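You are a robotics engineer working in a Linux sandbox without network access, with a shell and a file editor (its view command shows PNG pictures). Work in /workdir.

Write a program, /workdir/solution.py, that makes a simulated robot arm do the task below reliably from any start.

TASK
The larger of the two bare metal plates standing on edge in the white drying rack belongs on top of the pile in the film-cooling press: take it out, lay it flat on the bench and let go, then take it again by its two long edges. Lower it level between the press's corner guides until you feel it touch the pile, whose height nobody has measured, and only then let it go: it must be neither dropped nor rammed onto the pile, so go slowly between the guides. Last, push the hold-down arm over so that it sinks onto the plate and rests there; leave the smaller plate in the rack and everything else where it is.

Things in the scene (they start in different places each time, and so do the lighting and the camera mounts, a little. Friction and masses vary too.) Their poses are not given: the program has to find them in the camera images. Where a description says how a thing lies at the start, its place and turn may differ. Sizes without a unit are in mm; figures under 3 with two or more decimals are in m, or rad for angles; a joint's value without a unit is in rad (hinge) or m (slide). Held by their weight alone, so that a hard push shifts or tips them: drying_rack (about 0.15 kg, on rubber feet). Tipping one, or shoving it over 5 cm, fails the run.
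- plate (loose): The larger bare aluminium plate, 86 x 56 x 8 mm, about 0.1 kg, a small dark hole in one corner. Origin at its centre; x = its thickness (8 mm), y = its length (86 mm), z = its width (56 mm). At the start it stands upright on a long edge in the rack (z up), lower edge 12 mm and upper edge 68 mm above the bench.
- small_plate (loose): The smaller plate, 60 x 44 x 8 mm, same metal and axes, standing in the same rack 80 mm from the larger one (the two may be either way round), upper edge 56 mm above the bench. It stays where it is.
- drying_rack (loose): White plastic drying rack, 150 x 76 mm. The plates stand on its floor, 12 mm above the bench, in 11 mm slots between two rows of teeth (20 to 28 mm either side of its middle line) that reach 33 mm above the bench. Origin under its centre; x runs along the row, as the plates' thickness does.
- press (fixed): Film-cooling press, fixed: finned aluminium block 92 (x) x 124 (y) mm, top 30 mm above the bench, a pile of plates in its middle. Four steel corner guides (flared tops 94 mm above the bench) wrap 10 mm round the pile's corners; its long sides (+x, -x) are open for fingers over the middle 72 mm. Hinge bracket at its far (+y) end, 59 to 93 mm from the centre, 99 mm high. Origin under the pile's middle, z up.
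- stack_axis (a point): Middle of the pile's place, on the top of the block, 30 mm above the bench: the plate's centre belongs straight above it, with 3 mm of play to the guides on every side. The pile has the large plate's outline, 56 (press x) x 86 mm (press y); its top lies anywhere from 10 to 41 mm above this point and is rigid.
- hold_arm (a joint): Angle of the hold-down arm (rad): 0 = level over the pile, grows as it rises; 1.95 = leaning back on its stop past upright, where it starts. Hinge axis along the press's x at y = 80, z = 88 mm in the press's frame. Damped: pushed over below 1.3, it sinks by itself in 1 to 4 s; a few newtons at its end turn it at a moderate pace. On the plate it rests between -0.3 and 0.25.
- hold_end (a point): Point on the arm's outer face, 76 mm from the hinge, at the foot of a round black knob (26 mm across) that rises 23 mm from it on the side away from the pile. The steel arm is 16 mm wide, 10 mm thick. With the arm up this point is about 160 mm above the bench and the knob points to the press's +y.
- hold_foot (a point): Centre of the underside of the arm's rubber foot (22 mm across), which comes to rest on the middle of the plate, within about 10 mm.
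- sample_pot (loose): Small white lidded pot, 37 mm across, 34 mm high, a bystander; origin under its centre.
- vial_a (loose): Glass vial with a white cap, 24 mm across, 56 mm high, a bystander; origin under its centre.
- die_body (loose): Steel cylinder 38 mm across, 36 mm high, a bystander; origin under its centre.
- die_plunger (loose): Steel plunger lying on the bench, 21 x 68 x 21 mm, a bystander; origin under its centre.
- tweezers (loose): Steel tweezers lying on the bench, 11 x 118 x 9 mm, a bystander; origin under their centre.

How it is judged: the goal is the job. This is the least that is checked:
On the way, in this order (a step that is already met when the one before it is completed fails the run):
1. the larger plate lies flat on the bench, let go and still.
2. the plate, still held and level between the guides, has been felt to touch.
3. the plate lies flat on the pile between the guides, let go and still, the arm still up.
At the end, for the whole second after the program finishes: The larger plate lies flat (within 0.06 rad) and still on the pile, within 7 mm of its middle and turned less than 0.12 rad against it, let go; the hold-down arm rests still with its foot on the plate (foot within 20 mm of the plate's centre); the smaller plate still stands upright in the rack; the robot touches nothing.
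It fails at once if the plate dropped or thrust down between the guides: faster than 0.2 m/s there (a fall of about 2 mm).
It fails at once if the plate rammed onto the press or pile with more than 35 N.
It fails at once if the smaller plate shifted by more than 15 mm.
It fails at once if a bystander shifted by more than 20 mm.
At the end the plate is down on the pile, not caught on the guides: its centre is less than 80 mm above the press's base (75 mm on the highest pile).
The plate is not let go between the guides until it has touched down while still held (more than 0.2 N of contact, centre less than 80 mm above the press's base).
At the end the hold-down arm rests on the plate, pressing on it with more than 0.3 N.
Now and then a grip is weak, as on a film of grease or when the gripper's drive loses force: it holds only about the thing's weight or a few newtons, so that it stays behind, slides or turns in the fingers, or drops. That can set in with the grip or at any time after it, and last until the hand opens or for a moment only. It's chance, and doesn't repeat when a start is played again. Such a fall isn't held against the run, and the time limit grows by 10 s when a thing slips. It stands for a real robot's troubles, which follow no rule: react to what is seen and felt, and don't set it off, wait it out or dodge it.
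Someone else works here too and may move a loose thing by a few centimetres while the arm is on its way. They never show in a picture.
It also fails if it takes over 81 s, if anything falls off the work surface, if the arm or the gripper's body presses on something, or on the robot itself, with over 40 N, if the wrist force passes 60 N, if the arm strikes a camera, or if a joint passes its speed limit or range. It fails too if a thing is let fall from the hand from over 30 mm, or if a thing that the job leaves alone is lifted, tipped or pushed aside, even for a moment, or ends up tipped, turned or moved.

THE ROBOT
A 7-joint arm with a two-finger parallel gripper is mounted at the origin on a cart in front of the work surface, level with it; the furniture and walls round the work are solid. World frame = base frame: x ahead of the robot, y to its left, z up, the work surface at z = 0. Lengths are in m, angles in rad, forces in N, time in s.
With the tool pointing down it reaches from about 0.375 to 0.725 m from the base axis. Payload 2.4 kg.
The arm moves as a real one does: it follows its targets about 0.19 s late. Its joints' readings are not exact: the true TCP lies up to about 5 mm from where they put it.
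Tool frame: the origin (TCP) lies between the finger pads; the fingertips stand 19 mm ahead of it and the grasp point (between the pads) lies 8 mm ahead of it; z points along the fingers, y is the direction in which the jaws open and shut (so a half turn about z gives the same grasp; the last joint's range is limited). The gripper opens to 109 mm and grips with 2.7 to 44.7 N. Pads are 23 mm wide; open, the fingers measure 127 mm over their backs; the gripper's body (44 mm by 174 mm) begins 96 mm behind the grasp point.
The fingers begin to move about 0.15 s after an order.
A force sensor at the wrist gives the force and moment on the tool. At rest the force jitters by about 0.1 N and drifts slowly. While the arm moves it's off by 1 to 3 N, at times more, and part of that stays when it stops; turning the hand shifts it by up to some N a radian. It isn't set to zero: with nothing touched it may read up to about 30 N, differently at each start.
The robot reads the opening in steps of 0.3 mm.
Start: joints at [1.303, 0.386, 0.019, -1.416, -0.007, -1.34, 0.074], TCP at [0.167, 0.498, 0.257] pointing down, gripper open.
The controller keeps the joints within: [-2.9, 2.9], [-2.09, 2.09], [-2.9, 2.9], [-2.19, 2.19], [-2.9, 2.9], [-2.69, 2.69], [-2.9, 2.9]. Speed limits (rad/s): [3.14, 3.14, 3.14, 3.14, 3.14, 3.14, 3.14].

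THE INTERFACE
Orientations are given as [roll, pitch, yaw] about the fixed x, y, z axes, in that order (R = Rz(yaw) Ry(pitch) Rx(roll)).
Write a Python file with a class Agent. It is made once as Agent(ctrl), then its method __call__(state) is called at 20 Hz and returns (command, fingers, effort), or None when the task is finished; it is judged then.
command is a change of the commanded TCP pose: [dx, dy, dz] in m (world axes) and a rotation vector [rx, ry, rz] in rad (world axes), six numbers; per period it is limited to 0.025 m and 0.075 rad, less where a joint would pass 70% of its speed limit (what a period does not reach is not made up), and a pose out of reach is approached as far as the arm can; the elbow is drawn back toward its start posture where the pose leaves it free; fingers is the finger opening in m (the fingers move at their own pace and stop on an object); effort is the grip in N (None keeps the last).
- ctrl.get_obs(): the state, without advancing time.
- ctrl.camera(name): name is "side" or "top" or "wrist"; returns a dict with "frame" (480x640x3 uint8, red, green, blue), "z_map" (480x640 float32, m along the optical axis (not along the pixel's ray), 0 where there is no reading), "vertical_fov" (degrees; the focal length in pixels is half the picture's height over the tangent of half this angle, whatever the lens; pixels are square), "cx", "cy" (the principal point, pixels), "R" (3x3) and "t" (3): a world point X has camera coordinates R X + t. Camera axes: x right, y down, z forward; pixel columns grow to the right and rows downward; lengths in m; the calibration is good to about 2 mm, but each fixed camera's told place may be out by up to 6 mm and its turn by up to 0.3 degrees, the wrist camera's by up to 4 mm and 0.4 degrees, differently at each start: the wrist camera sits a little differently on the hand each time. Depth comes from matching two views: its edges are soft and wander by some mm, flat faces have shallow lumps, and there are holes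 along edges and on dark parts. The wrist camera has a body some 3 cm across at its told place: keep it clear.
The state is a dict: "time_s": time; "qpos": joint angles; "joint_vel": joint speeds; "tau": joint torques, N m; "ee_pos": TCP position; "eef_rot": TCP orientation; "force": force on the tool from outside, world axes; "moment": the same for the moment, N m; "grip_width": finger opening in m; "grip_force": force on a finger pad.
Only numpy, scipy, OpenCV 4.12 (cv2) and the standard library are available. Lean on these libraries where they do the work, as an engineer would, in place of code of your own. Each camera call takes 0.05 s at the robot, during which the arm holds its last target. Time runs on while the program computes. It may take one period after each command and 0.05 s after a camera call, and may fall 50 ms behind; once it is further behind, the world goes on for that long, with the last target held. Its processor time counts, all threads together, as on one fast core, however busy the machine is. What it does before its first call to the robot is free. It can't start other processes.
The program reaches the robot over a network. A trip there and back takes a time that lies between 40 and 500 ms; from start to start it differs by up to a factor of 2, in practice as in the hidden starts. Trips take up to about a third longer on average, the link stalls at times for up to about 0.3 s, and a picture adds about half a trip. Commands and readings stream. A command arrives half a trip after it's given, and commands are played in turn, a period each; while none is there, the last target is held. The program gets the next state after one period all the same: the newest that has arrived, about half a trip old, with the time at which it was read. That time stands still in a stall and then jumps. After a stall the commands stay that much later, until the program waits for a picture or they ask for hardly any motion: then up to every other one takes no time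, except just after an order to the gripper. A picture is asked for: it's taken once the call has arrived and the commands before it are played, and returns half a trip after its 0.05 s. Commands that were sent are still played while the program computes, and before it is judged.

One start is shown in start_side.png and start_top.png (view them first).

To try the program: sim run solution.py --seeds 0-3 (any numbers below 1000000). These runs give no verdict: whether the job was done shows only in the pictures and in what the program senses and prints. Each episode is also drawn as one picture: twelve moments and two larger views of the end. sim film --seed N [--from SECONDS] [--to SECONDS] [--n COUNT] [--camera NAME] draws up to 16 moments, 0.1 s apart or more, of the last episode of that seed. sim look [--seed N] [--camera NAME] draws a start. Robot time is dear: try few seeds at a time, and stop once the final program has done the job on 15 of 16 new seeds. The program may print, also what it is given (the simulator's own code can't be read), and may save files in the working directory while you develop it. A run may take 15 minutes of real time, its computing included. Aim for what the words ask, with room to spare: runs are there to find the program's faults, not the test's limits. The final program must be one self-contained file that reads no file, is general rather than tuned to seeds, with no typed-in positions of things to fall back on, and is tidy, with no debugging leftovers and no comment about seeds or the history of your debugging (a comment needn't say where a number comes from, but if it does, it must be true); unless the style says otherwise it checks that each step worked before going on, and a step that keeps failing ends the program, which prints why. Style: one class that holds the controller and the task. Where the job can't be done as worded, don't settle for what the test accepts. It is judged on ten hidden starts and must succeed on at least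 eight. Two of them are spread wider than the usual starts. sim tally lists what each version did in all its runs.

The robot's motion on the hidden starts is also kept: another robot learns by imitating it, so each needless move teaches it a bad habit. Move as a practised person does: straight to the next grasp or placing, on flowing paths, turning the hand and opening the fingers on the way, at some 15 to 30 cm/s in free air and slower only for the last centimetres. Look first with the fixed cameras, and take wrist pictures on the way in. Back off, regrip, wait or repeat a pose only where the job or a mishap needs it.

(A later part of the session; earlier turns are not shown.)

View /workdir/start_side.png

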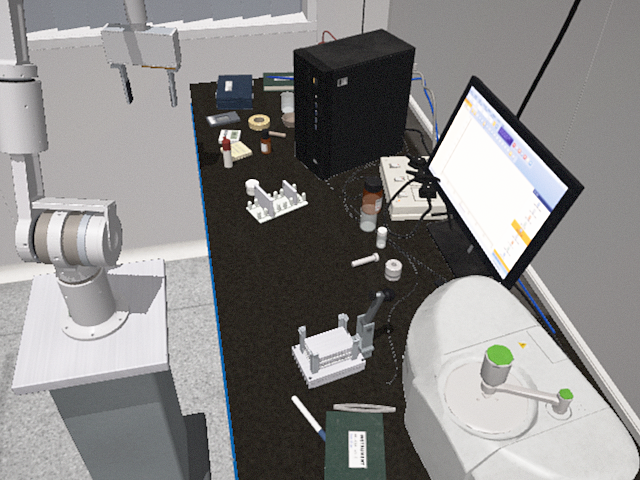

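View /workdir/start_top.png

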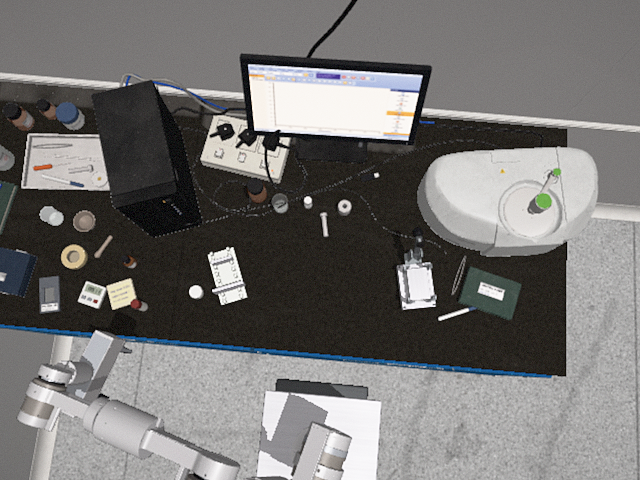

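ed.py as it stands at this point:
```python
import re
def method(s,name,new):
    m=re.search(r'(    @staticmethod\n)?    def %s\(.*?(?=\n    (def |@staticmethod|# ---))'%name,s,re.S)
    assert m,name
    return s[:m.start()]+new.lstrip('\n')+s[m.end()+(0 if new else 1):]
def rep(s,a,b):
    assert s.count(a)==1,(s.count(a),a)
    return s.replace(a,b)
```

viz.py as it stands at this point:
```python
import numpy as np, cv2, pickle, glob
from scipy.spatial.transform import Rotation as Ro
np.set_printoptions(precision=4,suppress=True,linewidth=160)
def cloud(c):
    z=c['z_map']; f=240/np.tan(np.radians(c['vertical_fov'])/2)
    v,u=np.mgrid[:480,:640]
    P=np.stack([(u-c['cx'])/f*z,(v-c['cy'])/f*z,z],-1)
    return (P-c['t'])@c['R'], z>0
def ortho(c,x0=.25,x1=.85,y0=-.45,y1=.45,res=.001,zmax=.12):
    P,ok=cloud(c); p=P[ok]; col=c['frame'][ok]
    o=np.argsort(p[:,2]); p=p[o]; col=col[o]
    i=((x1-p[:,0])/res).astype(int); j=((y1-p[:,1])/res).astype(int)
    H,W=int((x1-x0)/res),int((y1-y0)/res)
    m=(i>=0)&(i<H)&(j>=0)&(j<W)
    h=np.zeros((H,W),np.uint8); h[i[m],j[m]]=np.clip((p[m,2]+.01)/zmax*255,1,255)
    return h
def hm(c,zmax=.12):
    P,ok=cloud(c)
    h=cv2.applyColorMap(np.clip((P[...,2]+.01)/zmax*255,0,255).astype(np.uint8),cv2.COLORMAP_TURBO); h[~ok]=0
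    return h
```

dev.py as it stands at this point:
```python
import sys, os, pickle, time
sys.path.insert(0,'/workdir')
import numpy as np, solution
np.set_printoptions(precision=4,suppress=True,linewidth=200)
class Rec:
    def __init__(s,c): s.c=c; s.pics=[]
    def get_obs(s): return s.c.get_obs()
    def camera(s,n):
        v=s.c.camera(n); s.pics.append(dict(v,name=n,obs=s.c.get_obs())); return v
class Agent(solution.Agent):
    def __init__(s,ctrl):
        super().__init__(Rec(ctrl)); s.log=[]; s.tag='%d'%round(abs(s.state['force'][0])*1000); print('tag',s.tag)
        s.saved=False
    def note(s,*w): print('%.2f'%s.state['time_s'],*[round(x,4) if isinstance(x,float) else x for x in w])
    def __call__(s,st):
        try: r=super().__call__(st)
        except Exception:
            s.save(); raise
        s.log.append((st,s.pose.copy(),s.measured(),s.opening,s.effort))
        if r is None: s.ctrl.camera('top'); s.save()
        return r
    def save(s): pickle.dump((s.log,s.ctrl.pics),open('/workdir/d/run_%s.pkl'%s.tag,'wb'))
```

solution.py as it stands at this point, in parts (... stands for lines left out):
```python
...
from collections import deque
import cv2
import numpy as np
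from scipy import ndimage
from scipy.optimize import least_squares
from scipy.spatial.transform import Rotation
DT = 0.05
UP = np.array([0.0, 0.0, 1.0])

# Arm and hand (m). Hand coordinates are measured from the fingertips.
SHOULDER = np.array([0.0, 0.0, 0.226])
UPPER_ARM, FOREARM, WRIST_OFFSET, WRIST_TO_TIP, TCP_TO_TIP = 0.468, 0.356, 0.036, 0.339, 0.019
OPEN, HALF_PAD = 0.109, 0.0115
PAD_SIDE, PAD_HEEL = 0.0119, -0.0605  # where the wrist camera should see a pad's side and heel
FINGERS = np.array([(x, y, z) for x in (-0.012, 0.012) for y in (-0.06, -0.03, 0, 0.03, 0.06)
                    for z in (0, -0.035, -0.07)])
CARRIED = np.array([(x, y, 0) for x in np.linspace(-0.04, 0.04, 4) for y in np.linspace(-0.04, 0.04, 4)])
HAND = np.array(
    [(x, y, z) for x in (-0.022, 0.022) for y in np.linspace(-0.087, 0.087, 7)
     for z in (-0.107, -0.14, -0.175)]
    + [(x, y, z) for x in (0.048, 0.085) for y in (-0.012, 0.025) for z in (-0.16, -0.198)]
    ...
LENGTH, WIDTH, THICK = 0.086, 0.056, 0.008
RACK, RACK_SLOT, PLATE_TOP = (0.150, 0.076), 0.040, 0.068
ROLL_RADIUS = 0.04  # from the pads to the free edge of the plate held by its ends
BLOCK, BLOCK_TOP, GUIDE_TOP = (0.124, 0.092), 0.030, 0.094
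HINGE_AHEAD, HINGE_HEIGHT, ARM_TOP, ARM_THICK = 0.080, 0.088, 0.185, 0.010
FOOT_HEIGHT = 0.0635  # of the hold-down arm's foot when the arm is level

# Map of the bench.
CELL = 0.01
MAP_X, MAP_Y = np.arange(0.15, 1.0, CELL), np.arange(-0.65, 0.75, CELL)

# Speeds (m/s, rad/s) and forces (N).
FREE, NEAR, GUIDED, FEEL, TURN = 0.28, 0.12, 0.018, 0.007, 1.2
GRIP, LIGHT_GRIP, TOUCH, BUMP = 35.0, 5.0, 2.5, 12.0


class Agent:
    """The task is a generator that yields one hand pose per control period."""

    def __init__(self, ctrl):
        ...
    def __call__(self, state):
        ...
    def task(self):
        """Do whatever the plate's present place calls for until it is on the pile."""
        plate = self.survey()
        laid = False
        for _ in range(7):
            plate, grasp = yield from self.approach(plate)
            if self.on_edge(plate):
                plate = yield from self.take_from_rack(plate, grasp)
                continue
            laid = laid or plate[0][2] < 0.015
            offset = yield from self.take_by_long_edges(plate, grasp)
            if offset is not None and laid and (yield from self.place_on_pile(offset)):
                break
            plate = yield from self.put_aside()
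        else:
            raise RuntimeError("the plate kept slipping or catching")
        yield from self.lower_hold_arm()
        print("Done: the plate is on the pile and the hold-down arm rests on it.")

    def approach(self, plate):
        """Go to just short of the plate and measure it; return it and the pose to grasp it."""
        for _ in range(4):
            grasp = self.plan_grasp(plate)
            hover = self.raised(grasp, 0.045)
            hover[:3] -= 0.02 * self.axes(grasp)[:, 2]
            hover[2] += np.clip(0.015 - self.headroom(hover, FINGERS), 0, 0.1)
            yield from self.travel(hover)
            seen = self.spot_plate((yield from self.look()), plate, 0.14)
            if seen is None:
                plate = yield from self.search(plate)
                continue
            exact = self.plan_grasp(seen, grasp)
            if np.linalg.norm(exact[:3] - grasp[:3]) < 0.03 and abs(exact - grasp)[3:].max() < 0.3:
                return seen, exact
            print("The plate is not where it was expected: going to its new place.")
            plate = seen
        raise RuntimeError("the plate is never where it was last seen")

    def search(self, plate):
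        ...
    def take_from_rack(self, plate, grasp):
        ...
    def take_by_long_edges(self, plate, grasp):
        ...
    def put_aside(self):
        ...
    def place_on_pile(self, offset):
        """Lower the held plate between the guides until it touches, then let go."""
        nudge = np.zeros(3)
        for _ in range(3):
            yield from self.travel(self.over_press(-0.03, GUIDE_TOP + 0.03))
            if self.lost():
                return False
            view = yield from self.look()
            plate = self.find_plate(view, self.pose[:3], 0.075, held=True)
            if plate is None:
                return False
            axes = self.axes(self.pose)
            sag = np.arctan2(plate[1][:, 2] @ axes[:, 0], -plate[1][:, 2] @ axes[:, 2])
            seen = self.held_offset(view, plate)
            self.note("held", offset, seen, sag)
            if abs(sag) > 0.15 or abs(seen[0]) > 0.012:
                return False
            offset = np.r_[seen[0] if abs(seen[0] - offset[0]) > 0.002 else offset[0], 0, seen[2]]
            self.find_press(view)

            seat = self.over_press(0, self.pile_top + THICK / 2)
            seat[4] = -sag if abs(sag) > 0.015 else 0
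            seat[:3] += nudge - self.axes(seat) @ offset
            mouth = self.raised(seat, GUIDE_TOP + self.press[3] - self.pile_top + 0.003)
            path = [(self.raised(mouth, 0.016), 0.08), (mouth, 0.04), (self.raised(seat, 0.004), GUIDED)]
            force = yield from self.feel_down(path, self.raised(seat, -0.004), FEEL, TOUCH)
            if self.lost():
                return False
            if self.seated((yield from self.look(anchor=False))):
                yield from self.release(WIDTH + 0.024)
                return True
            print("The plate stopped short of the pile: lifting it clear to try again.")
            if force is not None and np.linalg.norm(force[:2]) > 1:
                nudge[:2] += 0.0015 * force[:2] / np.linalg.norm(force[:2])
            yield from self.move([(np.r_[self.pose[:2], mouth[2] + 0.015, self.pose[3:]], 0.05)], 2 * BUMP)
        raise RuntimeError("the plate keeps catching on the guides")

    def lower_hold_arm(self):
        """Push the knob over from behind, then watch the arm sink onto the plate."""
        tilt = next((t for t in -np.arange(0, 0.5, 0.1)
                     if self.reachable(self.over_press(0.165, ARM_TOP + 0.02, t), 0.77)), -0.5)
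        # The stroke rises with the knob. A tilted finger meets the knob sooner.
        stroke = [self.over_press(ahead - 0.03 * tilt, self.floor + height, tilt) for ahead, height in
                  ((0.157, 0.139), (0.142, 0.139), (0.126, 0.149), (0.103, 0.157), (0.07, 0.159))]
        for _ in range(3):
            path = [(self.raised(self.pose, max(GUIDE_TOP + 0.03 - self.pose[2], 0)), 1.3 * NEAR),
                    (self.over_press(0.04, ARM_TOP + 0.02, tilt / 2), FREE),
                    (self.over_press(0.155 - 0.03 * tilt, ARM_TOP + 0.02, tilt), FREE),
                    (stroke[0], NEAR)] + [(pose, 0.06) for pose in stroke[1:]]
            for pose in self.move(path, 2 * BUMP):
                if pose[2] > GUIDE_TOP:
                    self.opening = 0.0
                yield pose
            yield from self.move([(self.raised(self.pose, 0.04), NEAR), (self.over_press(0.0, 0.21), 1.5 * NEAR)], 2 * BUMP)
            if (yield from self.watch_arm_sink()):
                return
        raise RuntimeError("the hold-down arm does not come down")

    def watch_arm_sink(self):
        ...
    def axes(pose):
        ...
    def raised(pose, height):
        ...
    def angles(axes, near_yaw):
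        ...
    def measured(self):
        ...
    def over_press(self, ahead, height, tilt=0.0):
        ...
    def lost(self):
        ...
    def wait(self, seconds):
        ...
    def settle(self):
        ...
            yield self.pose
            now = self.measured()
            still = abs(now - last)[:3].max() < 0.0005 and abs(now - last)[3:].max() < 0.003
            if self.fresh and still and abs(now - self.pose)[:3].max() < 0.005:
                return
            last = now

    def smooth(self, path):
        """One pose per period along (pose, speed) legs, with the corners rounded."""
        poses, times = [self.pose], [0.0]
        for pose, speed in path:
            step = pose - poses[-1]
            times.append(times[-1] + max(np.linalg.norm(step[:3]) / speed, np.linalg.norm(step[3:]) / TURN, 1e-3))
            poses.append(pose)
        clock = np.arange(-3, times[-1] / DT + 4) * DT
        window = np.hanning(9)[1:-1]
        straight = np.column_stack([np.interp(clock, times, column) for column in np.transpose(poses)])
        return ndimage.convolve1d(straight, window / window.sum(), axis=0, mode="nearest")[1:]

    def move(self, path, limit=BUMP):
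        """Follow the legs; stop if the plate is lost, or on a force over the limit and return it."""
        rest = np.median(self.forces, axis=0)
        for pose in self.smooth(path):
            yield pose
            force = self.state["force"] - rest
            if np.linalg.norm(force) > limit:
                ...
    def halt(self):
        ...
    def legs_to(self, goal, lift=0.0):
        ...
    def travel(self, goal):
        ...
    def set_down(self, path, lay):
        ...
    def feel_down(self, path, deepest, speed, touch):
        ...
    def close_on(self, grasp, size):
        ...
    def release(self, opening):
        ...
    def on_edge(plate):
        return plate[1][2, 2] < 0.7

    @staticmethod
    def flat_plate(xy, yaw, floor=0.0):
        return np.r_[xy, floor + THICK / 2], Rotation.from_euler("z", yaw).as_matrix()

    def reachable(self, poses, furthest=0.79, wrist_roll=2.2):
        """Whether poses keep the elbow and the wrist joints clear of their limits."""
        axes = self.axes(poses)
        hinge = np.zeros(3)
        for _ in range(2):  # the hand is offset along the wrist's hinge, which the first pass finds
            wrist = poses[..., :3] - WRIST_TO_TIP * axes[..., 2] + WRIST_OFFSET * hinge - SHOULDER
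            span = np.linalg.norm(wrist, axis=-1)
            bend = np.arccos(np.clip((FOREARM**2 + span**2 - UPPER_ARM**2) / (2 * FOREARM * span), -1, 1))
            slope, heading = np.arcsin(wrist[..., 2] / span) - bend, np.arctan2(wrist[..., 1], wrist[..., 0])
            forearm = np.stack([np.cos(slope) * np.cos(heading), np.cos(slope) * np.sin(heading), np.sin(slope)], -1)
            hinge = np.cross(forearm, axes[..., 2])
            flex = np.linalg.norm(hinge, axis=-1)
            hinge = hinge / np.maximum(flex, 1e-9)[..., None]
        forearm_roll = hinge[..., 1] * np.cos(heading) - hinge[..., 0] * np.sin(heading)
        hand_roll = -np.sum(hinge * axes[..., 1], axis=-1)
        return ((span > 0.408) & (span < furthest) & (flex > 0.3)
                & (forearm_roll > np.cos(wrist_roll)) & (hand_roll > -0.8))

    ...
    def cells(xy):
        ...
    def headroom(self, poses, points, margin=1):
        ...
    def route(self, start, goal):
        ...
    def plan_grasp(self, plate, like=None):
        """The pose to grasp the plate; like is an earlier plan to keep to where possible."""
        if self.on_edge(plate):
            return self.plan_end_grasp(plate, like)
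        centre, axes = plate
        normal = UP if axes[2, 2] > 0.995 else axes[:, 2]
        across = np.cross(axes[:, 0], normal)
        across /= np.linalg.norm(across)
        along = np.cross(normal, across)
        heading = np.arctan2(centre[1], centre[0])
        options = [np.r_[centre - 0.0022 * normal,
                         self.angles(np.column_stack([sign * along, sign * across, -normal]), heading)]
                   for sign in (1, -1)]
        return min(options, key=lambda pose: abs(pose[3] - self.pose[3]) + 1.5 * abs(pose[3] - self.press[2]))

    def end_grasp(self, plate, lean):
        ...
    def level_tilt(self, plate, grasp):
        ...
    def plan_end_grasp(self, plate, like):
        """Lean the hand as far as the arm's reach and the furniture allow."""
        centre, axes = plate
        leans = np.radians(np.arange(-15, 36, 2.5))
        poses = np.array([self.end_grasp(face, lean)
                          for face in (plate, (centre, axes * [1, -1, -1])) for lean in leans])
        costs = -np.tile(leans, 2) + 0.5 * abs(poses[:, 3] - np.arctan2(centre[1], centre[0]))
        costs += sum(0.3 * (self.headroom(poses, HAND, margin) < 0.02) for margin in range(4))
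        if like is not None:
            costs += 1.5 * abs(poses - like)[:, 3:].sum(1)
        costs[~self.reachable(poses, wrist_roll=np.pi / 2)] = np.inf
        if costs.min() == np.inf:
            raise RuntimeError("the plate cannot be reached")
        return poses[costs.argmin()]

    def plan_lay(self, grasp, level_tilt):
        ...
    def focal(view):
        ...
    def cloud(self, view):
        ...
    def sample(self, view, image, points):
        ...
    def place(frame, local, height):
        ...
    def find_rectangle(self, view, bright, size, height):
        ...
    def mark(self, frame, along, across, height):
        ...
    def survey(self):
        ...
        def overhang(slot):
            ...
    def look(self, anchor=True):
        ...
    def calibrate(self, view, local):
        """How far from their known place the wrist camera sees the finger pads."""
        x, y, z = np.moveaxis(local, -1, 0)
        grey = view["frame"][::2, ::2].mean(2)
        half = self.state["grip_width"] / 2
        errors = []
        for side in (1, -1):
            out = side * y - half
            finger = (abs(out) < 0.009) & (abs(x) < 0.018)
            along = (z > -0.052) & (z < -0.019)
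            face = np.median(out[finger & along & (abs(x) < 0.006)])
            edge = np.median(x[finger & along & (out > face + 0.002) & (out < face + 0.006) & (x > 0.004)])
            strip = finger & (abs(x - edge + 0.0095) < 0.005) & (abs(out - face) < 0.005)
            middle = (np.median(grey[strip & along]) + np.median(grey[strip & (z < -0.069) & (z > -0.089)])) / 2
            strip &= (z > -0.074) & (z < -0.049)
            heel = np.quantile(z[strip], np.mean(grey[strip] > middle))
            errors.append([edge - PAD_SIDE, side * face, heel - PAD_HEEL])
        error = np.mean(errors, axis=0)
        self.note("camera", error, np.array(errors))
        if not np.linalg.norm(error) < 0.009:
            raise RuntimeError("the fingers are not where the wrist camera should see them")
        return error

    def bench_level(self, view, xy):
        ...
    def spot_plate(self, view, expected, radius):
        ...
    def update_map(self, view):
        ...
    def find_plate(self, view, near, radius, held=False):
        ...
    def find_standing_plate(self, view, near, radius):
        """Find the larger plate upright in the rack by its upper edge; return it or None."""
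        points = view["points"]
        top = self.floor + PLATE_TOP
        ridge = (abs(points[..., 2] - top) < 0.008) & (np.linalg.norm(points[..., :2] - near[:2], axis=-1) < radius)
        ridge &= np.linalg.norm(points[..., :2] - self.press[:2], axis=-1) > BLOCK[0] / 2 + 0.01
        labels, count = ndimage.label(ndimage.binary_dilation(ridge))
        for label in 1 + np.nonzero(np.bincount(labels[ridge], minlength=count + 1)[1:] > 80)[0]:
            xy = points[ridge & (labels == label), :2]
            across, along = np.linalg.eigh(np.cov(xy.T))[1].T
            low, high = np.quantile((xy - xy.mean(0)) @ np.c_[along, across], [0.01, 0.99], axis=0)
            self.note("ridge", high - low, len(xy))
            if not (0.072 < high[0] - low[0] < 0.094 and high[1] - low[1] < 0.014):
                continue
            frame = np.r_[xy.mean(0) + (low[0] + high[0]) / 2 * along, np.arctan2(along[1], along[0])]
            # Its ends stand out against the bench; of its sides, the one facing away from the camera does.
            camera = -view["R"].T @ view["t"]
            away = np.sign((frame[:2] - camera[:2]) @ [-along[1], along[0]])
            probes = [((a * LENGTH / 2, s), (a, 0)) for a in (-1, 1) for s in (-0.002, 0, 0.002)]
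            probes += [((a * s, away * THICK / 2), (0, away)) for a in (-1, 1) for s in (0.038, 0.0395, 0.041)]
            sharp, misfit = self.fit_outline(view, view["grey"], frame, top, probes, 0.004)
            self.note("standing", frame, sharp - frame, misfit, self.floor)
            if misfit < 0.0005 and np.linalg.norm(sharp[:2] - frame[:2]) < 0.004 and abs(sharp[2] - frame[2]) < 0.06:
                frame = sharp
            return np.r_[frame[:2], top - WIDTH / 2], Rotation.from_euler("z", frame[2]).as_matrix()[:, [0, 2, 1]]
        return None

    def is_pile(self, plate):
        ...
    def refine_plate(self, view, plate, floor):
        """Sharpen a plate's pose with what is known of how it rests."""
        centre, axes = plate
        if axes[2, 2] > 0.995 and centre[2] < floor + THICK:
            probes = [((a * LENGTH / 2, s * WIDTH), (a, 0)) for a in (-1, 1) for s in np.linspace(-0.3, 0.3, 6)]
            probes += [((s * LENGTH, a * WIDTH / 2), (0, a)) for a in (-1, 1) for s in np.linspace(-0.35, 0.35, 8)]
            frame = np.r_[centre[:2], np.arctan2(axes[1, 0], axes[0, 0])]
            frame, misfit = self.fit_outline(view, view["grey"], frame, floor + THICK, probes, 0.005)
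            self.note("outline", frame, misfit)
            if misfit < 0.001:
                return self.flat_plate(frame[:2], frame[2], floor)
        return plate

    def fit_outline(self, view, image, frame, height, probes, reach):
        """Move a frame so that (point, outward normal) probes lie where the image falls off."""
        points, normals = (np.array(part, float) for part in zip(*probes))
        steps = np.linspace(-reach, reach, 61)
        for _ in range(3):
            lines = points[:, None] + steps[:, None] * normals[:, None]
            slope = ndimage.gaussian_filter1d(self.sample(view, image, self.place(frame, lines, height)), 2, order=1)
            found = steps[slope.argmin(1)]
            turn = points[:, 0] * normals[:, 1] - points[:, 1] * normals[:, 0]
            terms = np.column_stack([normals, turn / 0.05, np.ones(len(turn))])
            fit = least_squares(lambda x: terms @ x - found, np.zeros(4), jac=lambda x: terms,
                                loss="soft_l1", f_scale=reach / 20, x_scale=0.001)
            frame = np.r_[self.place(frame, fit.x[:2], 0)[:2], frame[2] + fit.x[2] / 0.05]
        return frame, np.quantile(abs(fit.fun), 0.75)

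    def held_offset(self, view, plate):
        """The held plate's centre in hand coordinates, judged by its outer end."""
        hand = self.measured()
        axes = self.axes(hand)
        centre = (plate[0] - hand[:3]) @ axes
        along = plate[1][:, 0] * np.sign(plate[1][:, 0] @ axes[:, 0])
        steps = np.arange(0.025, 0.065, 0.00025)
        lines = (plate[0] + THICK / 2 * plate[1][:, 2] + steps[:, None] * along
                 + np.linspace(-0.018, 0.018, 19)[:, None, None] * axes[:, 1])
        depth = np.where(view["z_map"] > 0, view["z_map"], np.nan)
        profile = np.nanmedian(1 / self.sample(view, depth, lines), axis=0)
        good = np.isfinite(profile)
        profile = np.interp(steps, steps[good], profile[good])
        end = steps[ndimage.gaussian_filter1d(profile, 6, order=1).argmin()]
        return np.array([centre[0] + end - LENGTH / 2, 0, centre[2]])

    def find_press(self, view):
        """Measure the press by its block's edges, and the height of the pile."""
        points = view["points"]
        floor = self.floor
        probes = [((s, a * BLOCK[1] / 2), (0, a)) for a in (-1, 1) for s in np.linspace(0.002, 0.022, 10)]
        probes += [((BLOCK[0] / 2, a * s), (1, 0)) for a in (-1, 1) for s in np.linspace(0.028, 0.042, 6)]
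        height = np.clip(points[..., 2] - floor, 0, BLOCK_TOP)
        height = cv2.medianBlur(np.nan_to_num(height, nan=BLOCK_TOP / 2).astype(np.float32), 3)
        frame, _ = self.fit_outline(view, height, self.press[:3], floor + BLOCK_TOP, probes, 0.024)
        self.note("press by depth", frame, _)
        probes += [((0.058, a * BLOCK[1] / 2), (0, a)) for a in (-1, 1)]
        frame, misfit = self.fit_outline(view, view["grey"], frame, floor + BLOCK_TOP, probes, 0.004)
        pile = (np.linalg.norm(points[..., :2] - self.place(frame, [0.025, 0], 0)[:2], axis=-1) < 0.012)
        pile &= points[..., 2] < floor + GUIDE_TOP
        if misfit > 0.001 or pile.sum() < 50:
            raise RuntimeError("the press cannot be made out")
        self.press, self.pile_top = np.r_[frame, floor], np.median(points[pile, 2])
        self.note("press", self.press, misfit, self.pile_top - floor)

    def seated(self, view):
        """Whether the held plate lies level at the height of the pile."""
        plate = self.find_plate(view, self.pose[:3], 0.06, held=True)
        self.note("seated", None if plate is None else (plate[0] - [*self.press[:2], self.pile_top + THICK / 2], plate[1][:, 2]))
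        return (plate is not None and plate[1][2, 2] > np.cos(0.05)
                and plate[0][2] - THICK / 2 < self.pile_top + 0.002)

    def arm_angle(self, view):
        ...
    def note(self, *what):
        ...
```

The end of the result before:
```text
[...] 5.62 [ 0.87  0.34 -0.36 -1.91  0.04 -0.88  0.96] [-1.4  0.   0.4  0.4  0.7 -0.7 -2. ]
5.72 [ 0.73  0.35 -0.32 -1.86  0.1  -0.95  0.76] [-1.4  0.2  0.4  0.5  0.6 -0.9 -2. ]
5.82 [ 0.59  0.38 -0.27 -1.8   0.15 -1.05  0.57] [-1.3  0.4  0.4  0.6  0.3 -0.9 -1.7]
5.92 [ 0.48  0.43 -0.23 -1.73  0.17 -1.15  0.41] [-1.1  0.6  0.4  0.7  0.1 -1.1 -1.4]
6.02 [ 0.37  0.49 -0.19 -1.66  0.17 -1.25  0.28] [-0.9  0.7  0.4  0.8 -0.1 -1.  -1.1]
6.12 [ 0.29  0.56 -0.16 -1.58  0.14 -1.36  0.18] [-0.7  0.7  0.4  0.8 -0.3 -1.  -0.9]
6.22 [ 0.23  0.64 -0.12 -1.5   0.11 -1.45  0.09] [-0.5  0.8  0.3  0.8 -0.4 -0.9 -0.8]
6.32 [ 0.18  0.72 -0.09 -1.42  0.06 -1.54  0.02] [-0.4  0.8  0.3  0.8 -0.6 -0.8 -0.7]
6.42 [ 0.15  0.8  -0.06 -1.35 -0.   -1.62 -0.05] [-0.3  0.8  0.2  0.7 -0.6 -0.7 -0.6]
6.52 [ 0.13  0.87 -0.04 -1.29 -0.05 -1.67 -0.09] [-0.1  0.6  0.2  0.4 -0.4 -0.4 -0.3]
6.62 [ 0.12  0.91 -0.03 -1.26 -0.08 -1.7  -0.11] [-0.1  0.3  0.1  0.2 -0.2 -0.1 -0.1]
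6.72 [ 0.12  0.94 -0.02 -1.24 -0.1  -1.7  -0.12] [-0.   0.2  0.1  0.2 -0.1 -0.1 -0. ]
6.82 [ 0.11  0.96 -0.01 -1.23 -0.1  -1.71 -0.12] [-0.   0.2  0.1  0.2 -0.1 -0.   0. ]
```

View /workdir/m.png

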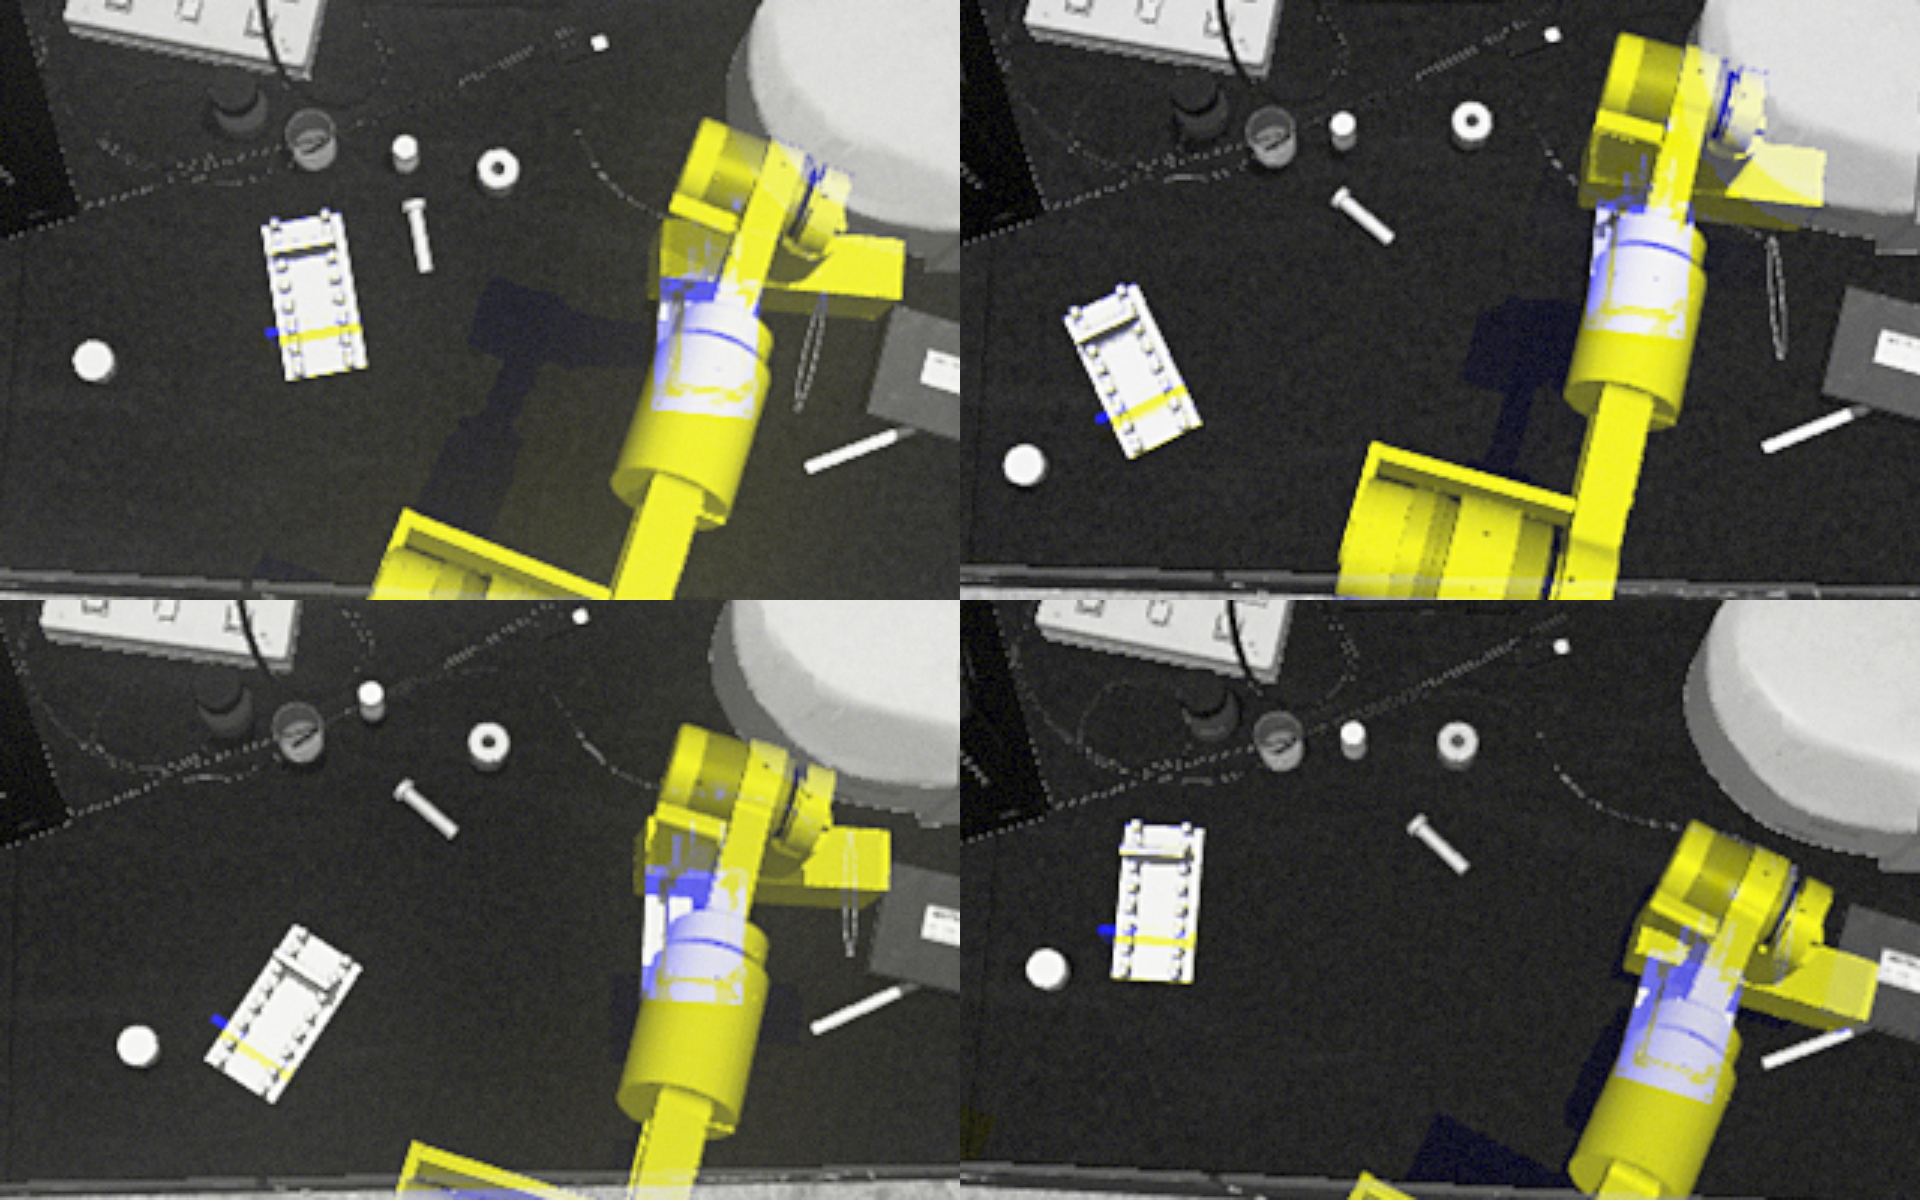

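```bash
cd /workdir; python3 - <<'E'
from ed import *
s=open('solution.py').read()
s=method(s,'reachable','''
    def posture(self, poses):
        """The arm at poses, elbow up: shoulder-to-wrist span, sine of the wrist's bend, and the
        angles by which the base, the forearm and the hand are turned."""
        axes = self.axes(poses)
        hinge = np.zeros(3)
        for _ in range(2):  # the hand is offset along the wrist's hinge, which the first pass finds
            wrist = poses[..., :3] - WRIST_TO_TIP * axes[..., 2] + WRIST_OFFSET * hinge - SHOULDER
            span = np.linalg.norm(wrist, axis=-1)
            bend = np.arccos(np.clip((FOREARM**2 + span**2 - UPPER_ARM**2) / (2 * FOREARM * span), -1, 1))
            slope, heading = np.arcsin(wrist[..., 2] / span) - bend, np.arctan2(wrist[..., 1], wrist[..., 0])
            forearm = np.stack([np.cos(slope) * np.cos(heading), np.cos(slope) * np.sin(heading), np.sin(slope)], -1)
            hinge = np.cross(forearm, axes[..., 2])
            flex = np.linalg.norm(hinge, axis=-1)
            hinge = hinge / np.maximum(flex, 1e-9)[..., None]
        left = np.stack([-np.sin(heading), np.cos(heading), np.zeros_like(heading)], -1)
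        forearm_roll = np.arctan2(np.sum(np.cross(left, hinge) * forearm, -1), np.sum(left * hinge, -1))
        hand_roll = np.arctan2(np.sum(hinge * axes[..., 0], -1), -np.sum(hinge * axes[..., 1], -1))
        return span, flex, np.stack([heading, forearm_roll, hand_roll], -1)

    def reachable(self, poses, furthest=0.79, forearm_roll=2.2):
        """Whether poses keep the elbow and the wrist clear of their limits and of a straight wrist."""
        span, flex, turns = self.posture(poses)
        return ((span > 0.408) & (span < furthest) & (flex > 0.3)
                & (abs(turns[..., 1]) < forearm_roll) & (abs(turns[..., 2]) < 2.5))
''')
s=s.replace('wrist_roll=','forearm_roll=')
s=method(s,'smooth','''
    def smooth(self, path):
        """One pose per period along (pose, speed) legs, with the corners rounded."""
        poses = np.array([self.pose] + [pose for pose, _ in path])
        steps = np.diff(poses, axis=0)
        joint_steps = abs(np.diff(np.unwrap(self.posture(poses)[2], axis=0), axis=0)).max(1)
        durations = np.max([np.linalg.norm(steps[:, :3], axis=1) / [speed for _, speed in path],
                            np.linalg.norm(steps[:, 3:], axis=1) / TURN, joint_steps / JOINT_TURN], axis=0)
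        times = np.r_[0, np.cumsum(durations + 1e-6)]
        clock = np.arange(-3, times[-1] / DT + 4) * DT
        window = np.hanning(9)[1:-1]
        straight = np.column_stack([np.interp(clock, times, column) for column in poses.T])
        return ndimage.convolve1d(straight, window / window.sum(), axis=0, mode="nearest")[1:]
''')
s=rep(s,'FREE, NEAR, GUIDED, FEEL, TURN = 0.28, 0.12, 0.018, 0.007, 1.2','FREE, NEAR, GUIDED, FEEL = 0.28, 0.12, 0.018, 0.007\nTURN, JOINT_TURN = 1.2, 1.5')
s=rep(s,'np.r_[centre - 0.0022 * normal,','np.r_[centre - 0.001 * normal,')
s=rep(s,'''        options = [np.r_[centre''','''        # The fingertips stay above the plate's underside, or they would meet the pile before it does.
        options = [np.r_[centre''')
s=rep(s,'for _ in range(7):\n            plate, grasp','for _ in range(10):\n            plate, grasp')
s=rep(s,'centre[0] + end - LENGTH / 2','centre[0] + end - EDGE_BLUR - LENGTH / 2')
s=rep(s,'FINGERS = np.array','EDGE_BLUR = 0.0008  # how much further out the held plate\'s end looks in the depth picture\nFINGERS = np.array')
s=method(s,'fit_outline','''
    def fit_outline(self, view, image, frame, height, probes, reach):
        """Move a frame so that (point, outward normal) probes lie where the image falls off.

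        Returns the frame and the misfit. Parts of the image that are NaN are hidden.
        """
        points, normals = (np.array(part, float) for part in zip(*probes))
        steps = np.linspace(-reach, reach, 61)
        lines = points[:, None] + steps[:, None] * normals[:, None]
        # An edge moves with the frame's shift and turn, and with a swelling of the whole outline.
        turn = points[:, 0] * normals[:, 1] - points[:, 1] * normals[:, 0]
        all_terms = np.column_stack([normals, turn / 0.05, np.ones(len(turn))])
        for _ in range(3):
            values = self.sample(view, image, self.place(frame, lines, height))
            fall = np.nan_to_num(-ndimage.gaussian_filter1d(values, 2, order=1, truncate=2.5))
            clear = fall.max(1) > 0.25 * np.quantile(fall.max(1), 0.75)
            if clear.sum() < len(clear) / 3:
                return frame, np.inf
            terms = np.vstack([all_terms[clear], np.diag([0.05, 0.05, 0.05, 0.5])])
            found = np.r_[steps[fall.argmax(1)][clear], np.zeros(4)]
            fit = least_squares(lambda x: terms @ x - found, np.zeros(4), jac=lambda x: terms,
                                loss="soft_l1", f_scale=reach / 20, x_scale=0.001)
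            frame = np.r_[self.place(frame, fit.x[:2], 0)[:2], frame[2] + fit.x[2] / 0.05]
        return frame, np.quantile(abs(fit.fun[:-4]), 0.75)
''')
s=method(s,'find_press','''
    def find_press(self, view):
        """Measure the press by its block's edges, and the pile's height; tell whether that worked."""
        points, top = view["points"], self.floor + BLOCK_TOP
        hidden = ndimage.binary_dilation(view["local"][..., 2] < 0.012, iterations=3)
        probes = [((s, a * BLOCK[1] / 2), (0, a)) for a in (-1, 1) for s in np.linspace(0.002, 0.022, 10)]
        probes += [((BLOCK[0] / 2, a * s), (1, 0)) for a in (-1, 1) for s in np.linspace(0.028, 0.042, 6)]
        height = np.nan_to_num(np.clip(points[..., 2], self.floor, top), nan=(self.floor + top) / 2)
        height = np.where(hidden, np.nan, cv2.medianBlur(height.astype(np.float32), 3))
        rough, _ = self.fit_outline(view, height, self.press[:3], top, probes, 0.024)
        probes += [((s, a * BLOCK[1] / 2), (0, a)) for a in (-1, 1) for s in (0.058, 0.059)]
        grey = np.where(hidden.repeat(2, 0).repeat(2, 1), np.nan, view["grey"])
        frame, misfit = self.fit_outline(view, grey, rough, top, probes, 0.004)
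        pile = np.linalg.norm(points[..., :2] - self.place(frame, [0.025, 0], 0)[:2], axis=-1) < 0.012
        pile &= ~hidden
        self.press = np.r_[frame, self.floor]
        if misfit > 0.0006 or pile.sum() < 50:
            return False
        self.pile_top = np.median(points[pile, 2])
        self.note("press", self.press, rough - frame, misfit, self.pile_top - self.floor)
        return True
''')
s=rep(s,'''            self.find_press(view)

''','''            if not self.find_press(view):
                print("The press is hard to make out: looking again.")
                continue

''')
s=rep(s,'''        for _ in range(3):
            yield from self.travel(self.over_press(-0.03''','''        for _ in range(4):
            yield from self.travel(self.over_press(-0.03''')
s=rep(s,'"the plate keeps catching on the guides"','"the plate cannot be got down between the guides"')
s=rep(s,'''            face = np.median(out[finger & along & (abs(x) < 0.006)])
''','''            if (finger & along).sum() < 100:
                continue
            face = np.median(out[finger & along & (abs(x) < 0.006)])
''')
s=rep(s,'error = np.mean(errors, axis=0)','error = np.mean(errors, axis=0) if errors else np.inf')
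open('solution.py','w').write(s)
E
cat > off4.py <<'E'
from viz import *
from solution import *
class C:
    def __init__(s,d): s.d=d
    def get_obs(s): return s.d['obs']
    def camera(s,n): return dict(s.d[n])
def look(b,v):
    b.ctrl=C(dict(obs=v['obs'],wrist=v)); b.settle=lambda:iter(())
    try: next(b.look())
    except StopIteration as e: return e.value
rng=np.random.default_rng(0)
for f in sorted(glob.glob('d/run_*')):
    log,pics=pickle.load(open(f,'rb'))
    vs=[v for v in pics if v['name']=='wrist' and abs(v['obs']['grip_width']-.0555)<.0012 and .135<v['obs']['ee_pos'][2]<.15]
    if not vs or '5226' in f: continue
    b=Agent(C(dict(obs=pics[1]['obs'],top=pics[0]))); b.survey(); look(b,pics[1]); view=look(b,vs[0]); p0=b.press.copy(); ok=b.find_press(view); ref=b.press.copy(); E=[]
    for k in range(20):
        b.press=ref+np.r_[rng.uniform(-.016,.016,2),rng.uniform(-.1,.1),0]; o=b.find_press(view); E.append(np.r_[abs(b.press-ref)[:3] if o else [0,0,0],o])
    E=np.array(E); print(f,ok,ref,(ref-p0)[:3],E[:,:3].max(0),E[:,3].mean())
E
OMP_NUM_THREADS=1 python3 off4.py; OMP_NUM_THREADS=1 python3 off3.py | tail -17
cat > fe.py <<'E'
import sys; sys.path.insert(0,'/workdir')
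import dev, numpy as np
class Agent(dev.Agent):
    def survey(s):
        c,a=super().survey(); s.press[:3]+=[-.012,.017,.06]
        return c+[.028,-.025,0],a
E
sim run fe.py --seeds 17,20 | grep -v -E "^     \[|by depth|outline|face|ridge|camera|survey"
```

```text
d/run_12924.pkl True [ 0.4749 -0.1926 -0.0809  0.0033] [ 0.0069 -0.0046  0.0239] [0.     0.     0.0004] 1.0
d/run_13425.pkl True [ 0.5815 -0.1078 -0.2325  0.0029] [ 0.0015  0.0042 -0.023 ] [0.     0.     0.0008] 1.0
d/run_1428.pkl True [ 0.5267 -0.0719  0.273   0.0025] [ 0.0067 -0.0079 -0.0412] [0.     0.     0.0007] 1.0
d/run_1796.pkl True [ 0.5272 -0.25    0.0083  0.0041] [ 0.0072 -0.01    0.0083] [0.     0.     0.0008] 1.0
d/run_2177.pkl True [ 0.4919 -0.2045 -0.0464  0.0027] [-0.0001 -0.0045 -0.0464] [0.     0.     0.0007] 1.0
d/run_2195.pkl True [ 0.524  -0.2053 -0.1294  0.0021] [ 0.004  -0.0013 -0.0247] [0.0001 0.     0.0005] 1.0
d/run_2627.pkl True [ 0.424  -0.1118 -0.1426  0.0036] [-0.004   0.0002 -0.0379] [0.     0.     0.0004] 1.0
d/run_3399.pkl True [ 0.5041 -0.1966 -0.2054  0.003 ] [ 0.0001 -0.0046  0.004 ] [0.     0.     0.0005] 1.0
d/run_392.pkl True [ 0.475  -0.1747 -0.2449  0.0021] [-0.005  -0.0027 -0.0354] [0.     0.     0.0006] 1.0
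d/run_4224.pkl True [ 0.5317 -0.1014 -0.1922  0.0039] [-0.0003 -0.0014  0.0172] [0.     0.     0.0005] 1.0
d/run_5094.pkl True [ 0.5602 -0.2138 -0.07    0.0034] [ 0.0002  0.0022 -0.07  ] [0.     0.     0.0004] 1.0
d/run_5527.pkl True [ 0.4171 -0.22   -0.2509  0.0037] [ 0.0011 -0.008  -0.0414] [0.     0.     0.0009] 1.0
d/run_5745.pkl True [ 0.5522 -0.1826 -0.088   0.0032] [0.0042 0.0054 0.0167] [0.     0.     0.0006] 1.0
d/run_6419.pkl True [ 0.5512 -0.2483  0.2209  0.0041] [ 0.0032 -0.0043  0.0115] [0.     0.     0.0009] 1.0
d/run_685.pkl True [ 0.5385 -0.27   -0.1501  0.004 ] [ 0.0025  0.002  -0.0454] [0.     0.     0.0004] 1.0
d/run_9309.pkl True [ 0.441  -0.1276 -0.2778  0.0015] [ 0.001  -0.0076  0.0364] [0.0001 0.     0.0007] 1.0
5226 0.12191647970241341 0.06357082528975232
bad 0 lean headroom rise0 reach roll rise1 detour yaw time
[[0.0436 0.0536 0.     0.     0.     0.0355 0.     0.     0.0487]
 [0.1745 0.0536 0.     1.     0.     0.0368 0.0015 0.     0.054 ]
 [0.3054 0.0645 0.     1.     0.1745 0.0398 0.0183 0.5236 0.0754]
 [0.3927 0.0767 0.     1.     0.3054 0.0427 0.0581 1.309  0.1033]
 [0.5672 0.084  0.     1.     0.4363 0.0453 0.1433 1.8326 0.1452]
 [0.6109 0.1216 0.     1.     0.6349 0.0485 0.2904 2.0944 0.1782]
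 [0.6109 0.1246 0.     1.     0.7854 0.0772 0.3309 2.3562 0.2583]]
bad 0 lean headroom rise0 reach roll rise1 detour yaw time
[[-0.1309  0.0237  0.      0.     -0.      0.0338  0.      0.      0.0477]
 [ 0.0436  0.0536  0.      1.      0.      0.0359  0.0008  0.1178  0.0565]
 [ 0.3054  0.0566  0.      1.      0.      0.0392  0.0103  0.7854  0.0797]
 [ 0.4581  0.0781  0.      1.      0.2182  0.042   0.0579  1.5708  0.1032]
 [ 0.6109  0.084   0.      1.      0.4363  0.0454  0.1319  1.8326  0.1457]
 [ 0.6109  0.1216  0.      1.      0.6981  0.0503  0.2874  2.0944  0.161 ]
 [ 0.6109  0.1246  0.1304  1.      0.9163  0.0766  0.3598  2.3562  0.2114]]
seed 17: ran (31.91 s, 0.13 s of it while the program computed)
  peaks (forces smoothed over 0.04 s; joint_speed as a share of its limit): {'wrist_N': 10.14, 'joint_speed': 0.46}
  printed:
    tag 12924
    2.75 standing [0.3789 0.2115 0.968 ] [-0.0012  0.0007  0.0093] 0.0001 0.0026
    The plate is not where it was expected: going to its new place.
    3.68 standing [0.3785 0.2127 0.9733] [-0.001  -0.0005  0.0074] 0.0 0.0025
    5.18 closed 0.0857 34.9992 [ 0.0009 -0.0013  0.0001 -0.0048 -0.0001  0.001 ]
    5.18 lay [ 0.4645 -0.0261  0.0107  0.2618  0.7854  0.    ] 1.309 3.6416
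    9.08 touch [ 1.5864 -0.8541  5.3556] [ 0.4651 -0.0269  0.0106  0.2573  0.7863 -0.0063] [ 0.4645 -0.0261  0.0027  0.2618  0.7854  0.    ]
    13.72 closed 0.0556 35.0051 [-0.0004 -0.0002 -0.0013  0.0004  0.     -0.0025]
    The plate has slipped out of the fingers.
    17.37 closed 0.0553 35.0037 [-0.0007 -0.0003 -0.0004 -0.0002  0.0004 -0.0011]
    19.50 held [-0.0001 -0.     -0.0014] [-0.0003  0.     -0.0015] -0.0016
    19.50 press [ 0.4778 -0.1925 -0.0834  0.0031] [ 0.0002  0.     -0.0108] 0.0002 0.0487
    24.20 touch [0.0782 0.454  3.3328] [ 0.4782 -0.192   0.0537 -0.083   0.0009  0.0002] [ 0.4779 -0.1925  0.0502 -0.0834  0.      0.    ]
    24.43 seated (array([ 0.0004,  0.001 , -0.0003]), array([-0.0024,  0.002 ,  1.    ]))
    29.97 arm -0.0805 -0.0849
    30.39 arm -0.0852 -0.0849
    Done: the plate is on the pile and the hold-down arm rests on it.
seed 20: ran (28.51 s, 0.42 s of it while the program computed)
  peaks (forces smoothed over 0.04 s; joint_speed as a share of its limit): {'wrist_N': 8.42, 'joint_speed': 0.44}
  printed:
    tag 11045
    2.86 standing [0.4774 0.3271 1.4017] [0.0005 0.0001 0.0011] 0.0001 0.0025
    The plate is not where it was expected: going to its new place.
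    3.90 standing [0.4771 0.3277 1.4021] [ 0.0007 -0.0007 -0.0032] 0.0001 0.0025
    5.40 closed 0.0852 34.9984 [ 0.0001 -0.0009 -0.0005 -0.0031  0.0015  0.0008]
    5.40 lay [0.4206 0.0206 0.0119 0.7854 0.9599 0.    ] 0.9599 2.9769
    9.97 touch [-0.386   0.0956  5.0798] [ 0.421   0.0189  0.0121  0.7722  0.9637 -0.0146] [0.4206 0.0206 0.0039 0.7854 0.9599 0.    ]
    14.66 closed 0.0553 35.0023 [ 0.     -0.0001 -0.0003  0.0001 -0.      0.0001]
    16.54 held [-0.0001 -0.     -0.0013] [ 0.0006  0.     -0.0023] 0.0025
    16.54 press [ 0.4619 -0.152   0.0171  0.0024] [ 0.0009  0.0001 -0.0123] 0.0002 0.0541
    20.80 touch [-0.4381 -0.2152  3.3507] [ 0.4621 -0.1524  0.0587  0.0161 -0.     -0.0006] [ 0.4619 -0.152   0.0543  0.0171  0.      0.    ]
    21.03 seated (array([-0.0004, -0.0004,  0.0004]), array([-0.0003, -0.0005,  1.    ]))
    26.57 arm -0.0157 -0.0171
    26.99 arm -0.0159 -0.0171
    Done: the plate is on the pile and the hold-down arm rests on it.
seed 17 drawn, picture: /workdir/pics/film_31_17.png
seed 20 drawn, picture: /workdir/pics/film_31_20.png
2 run
```

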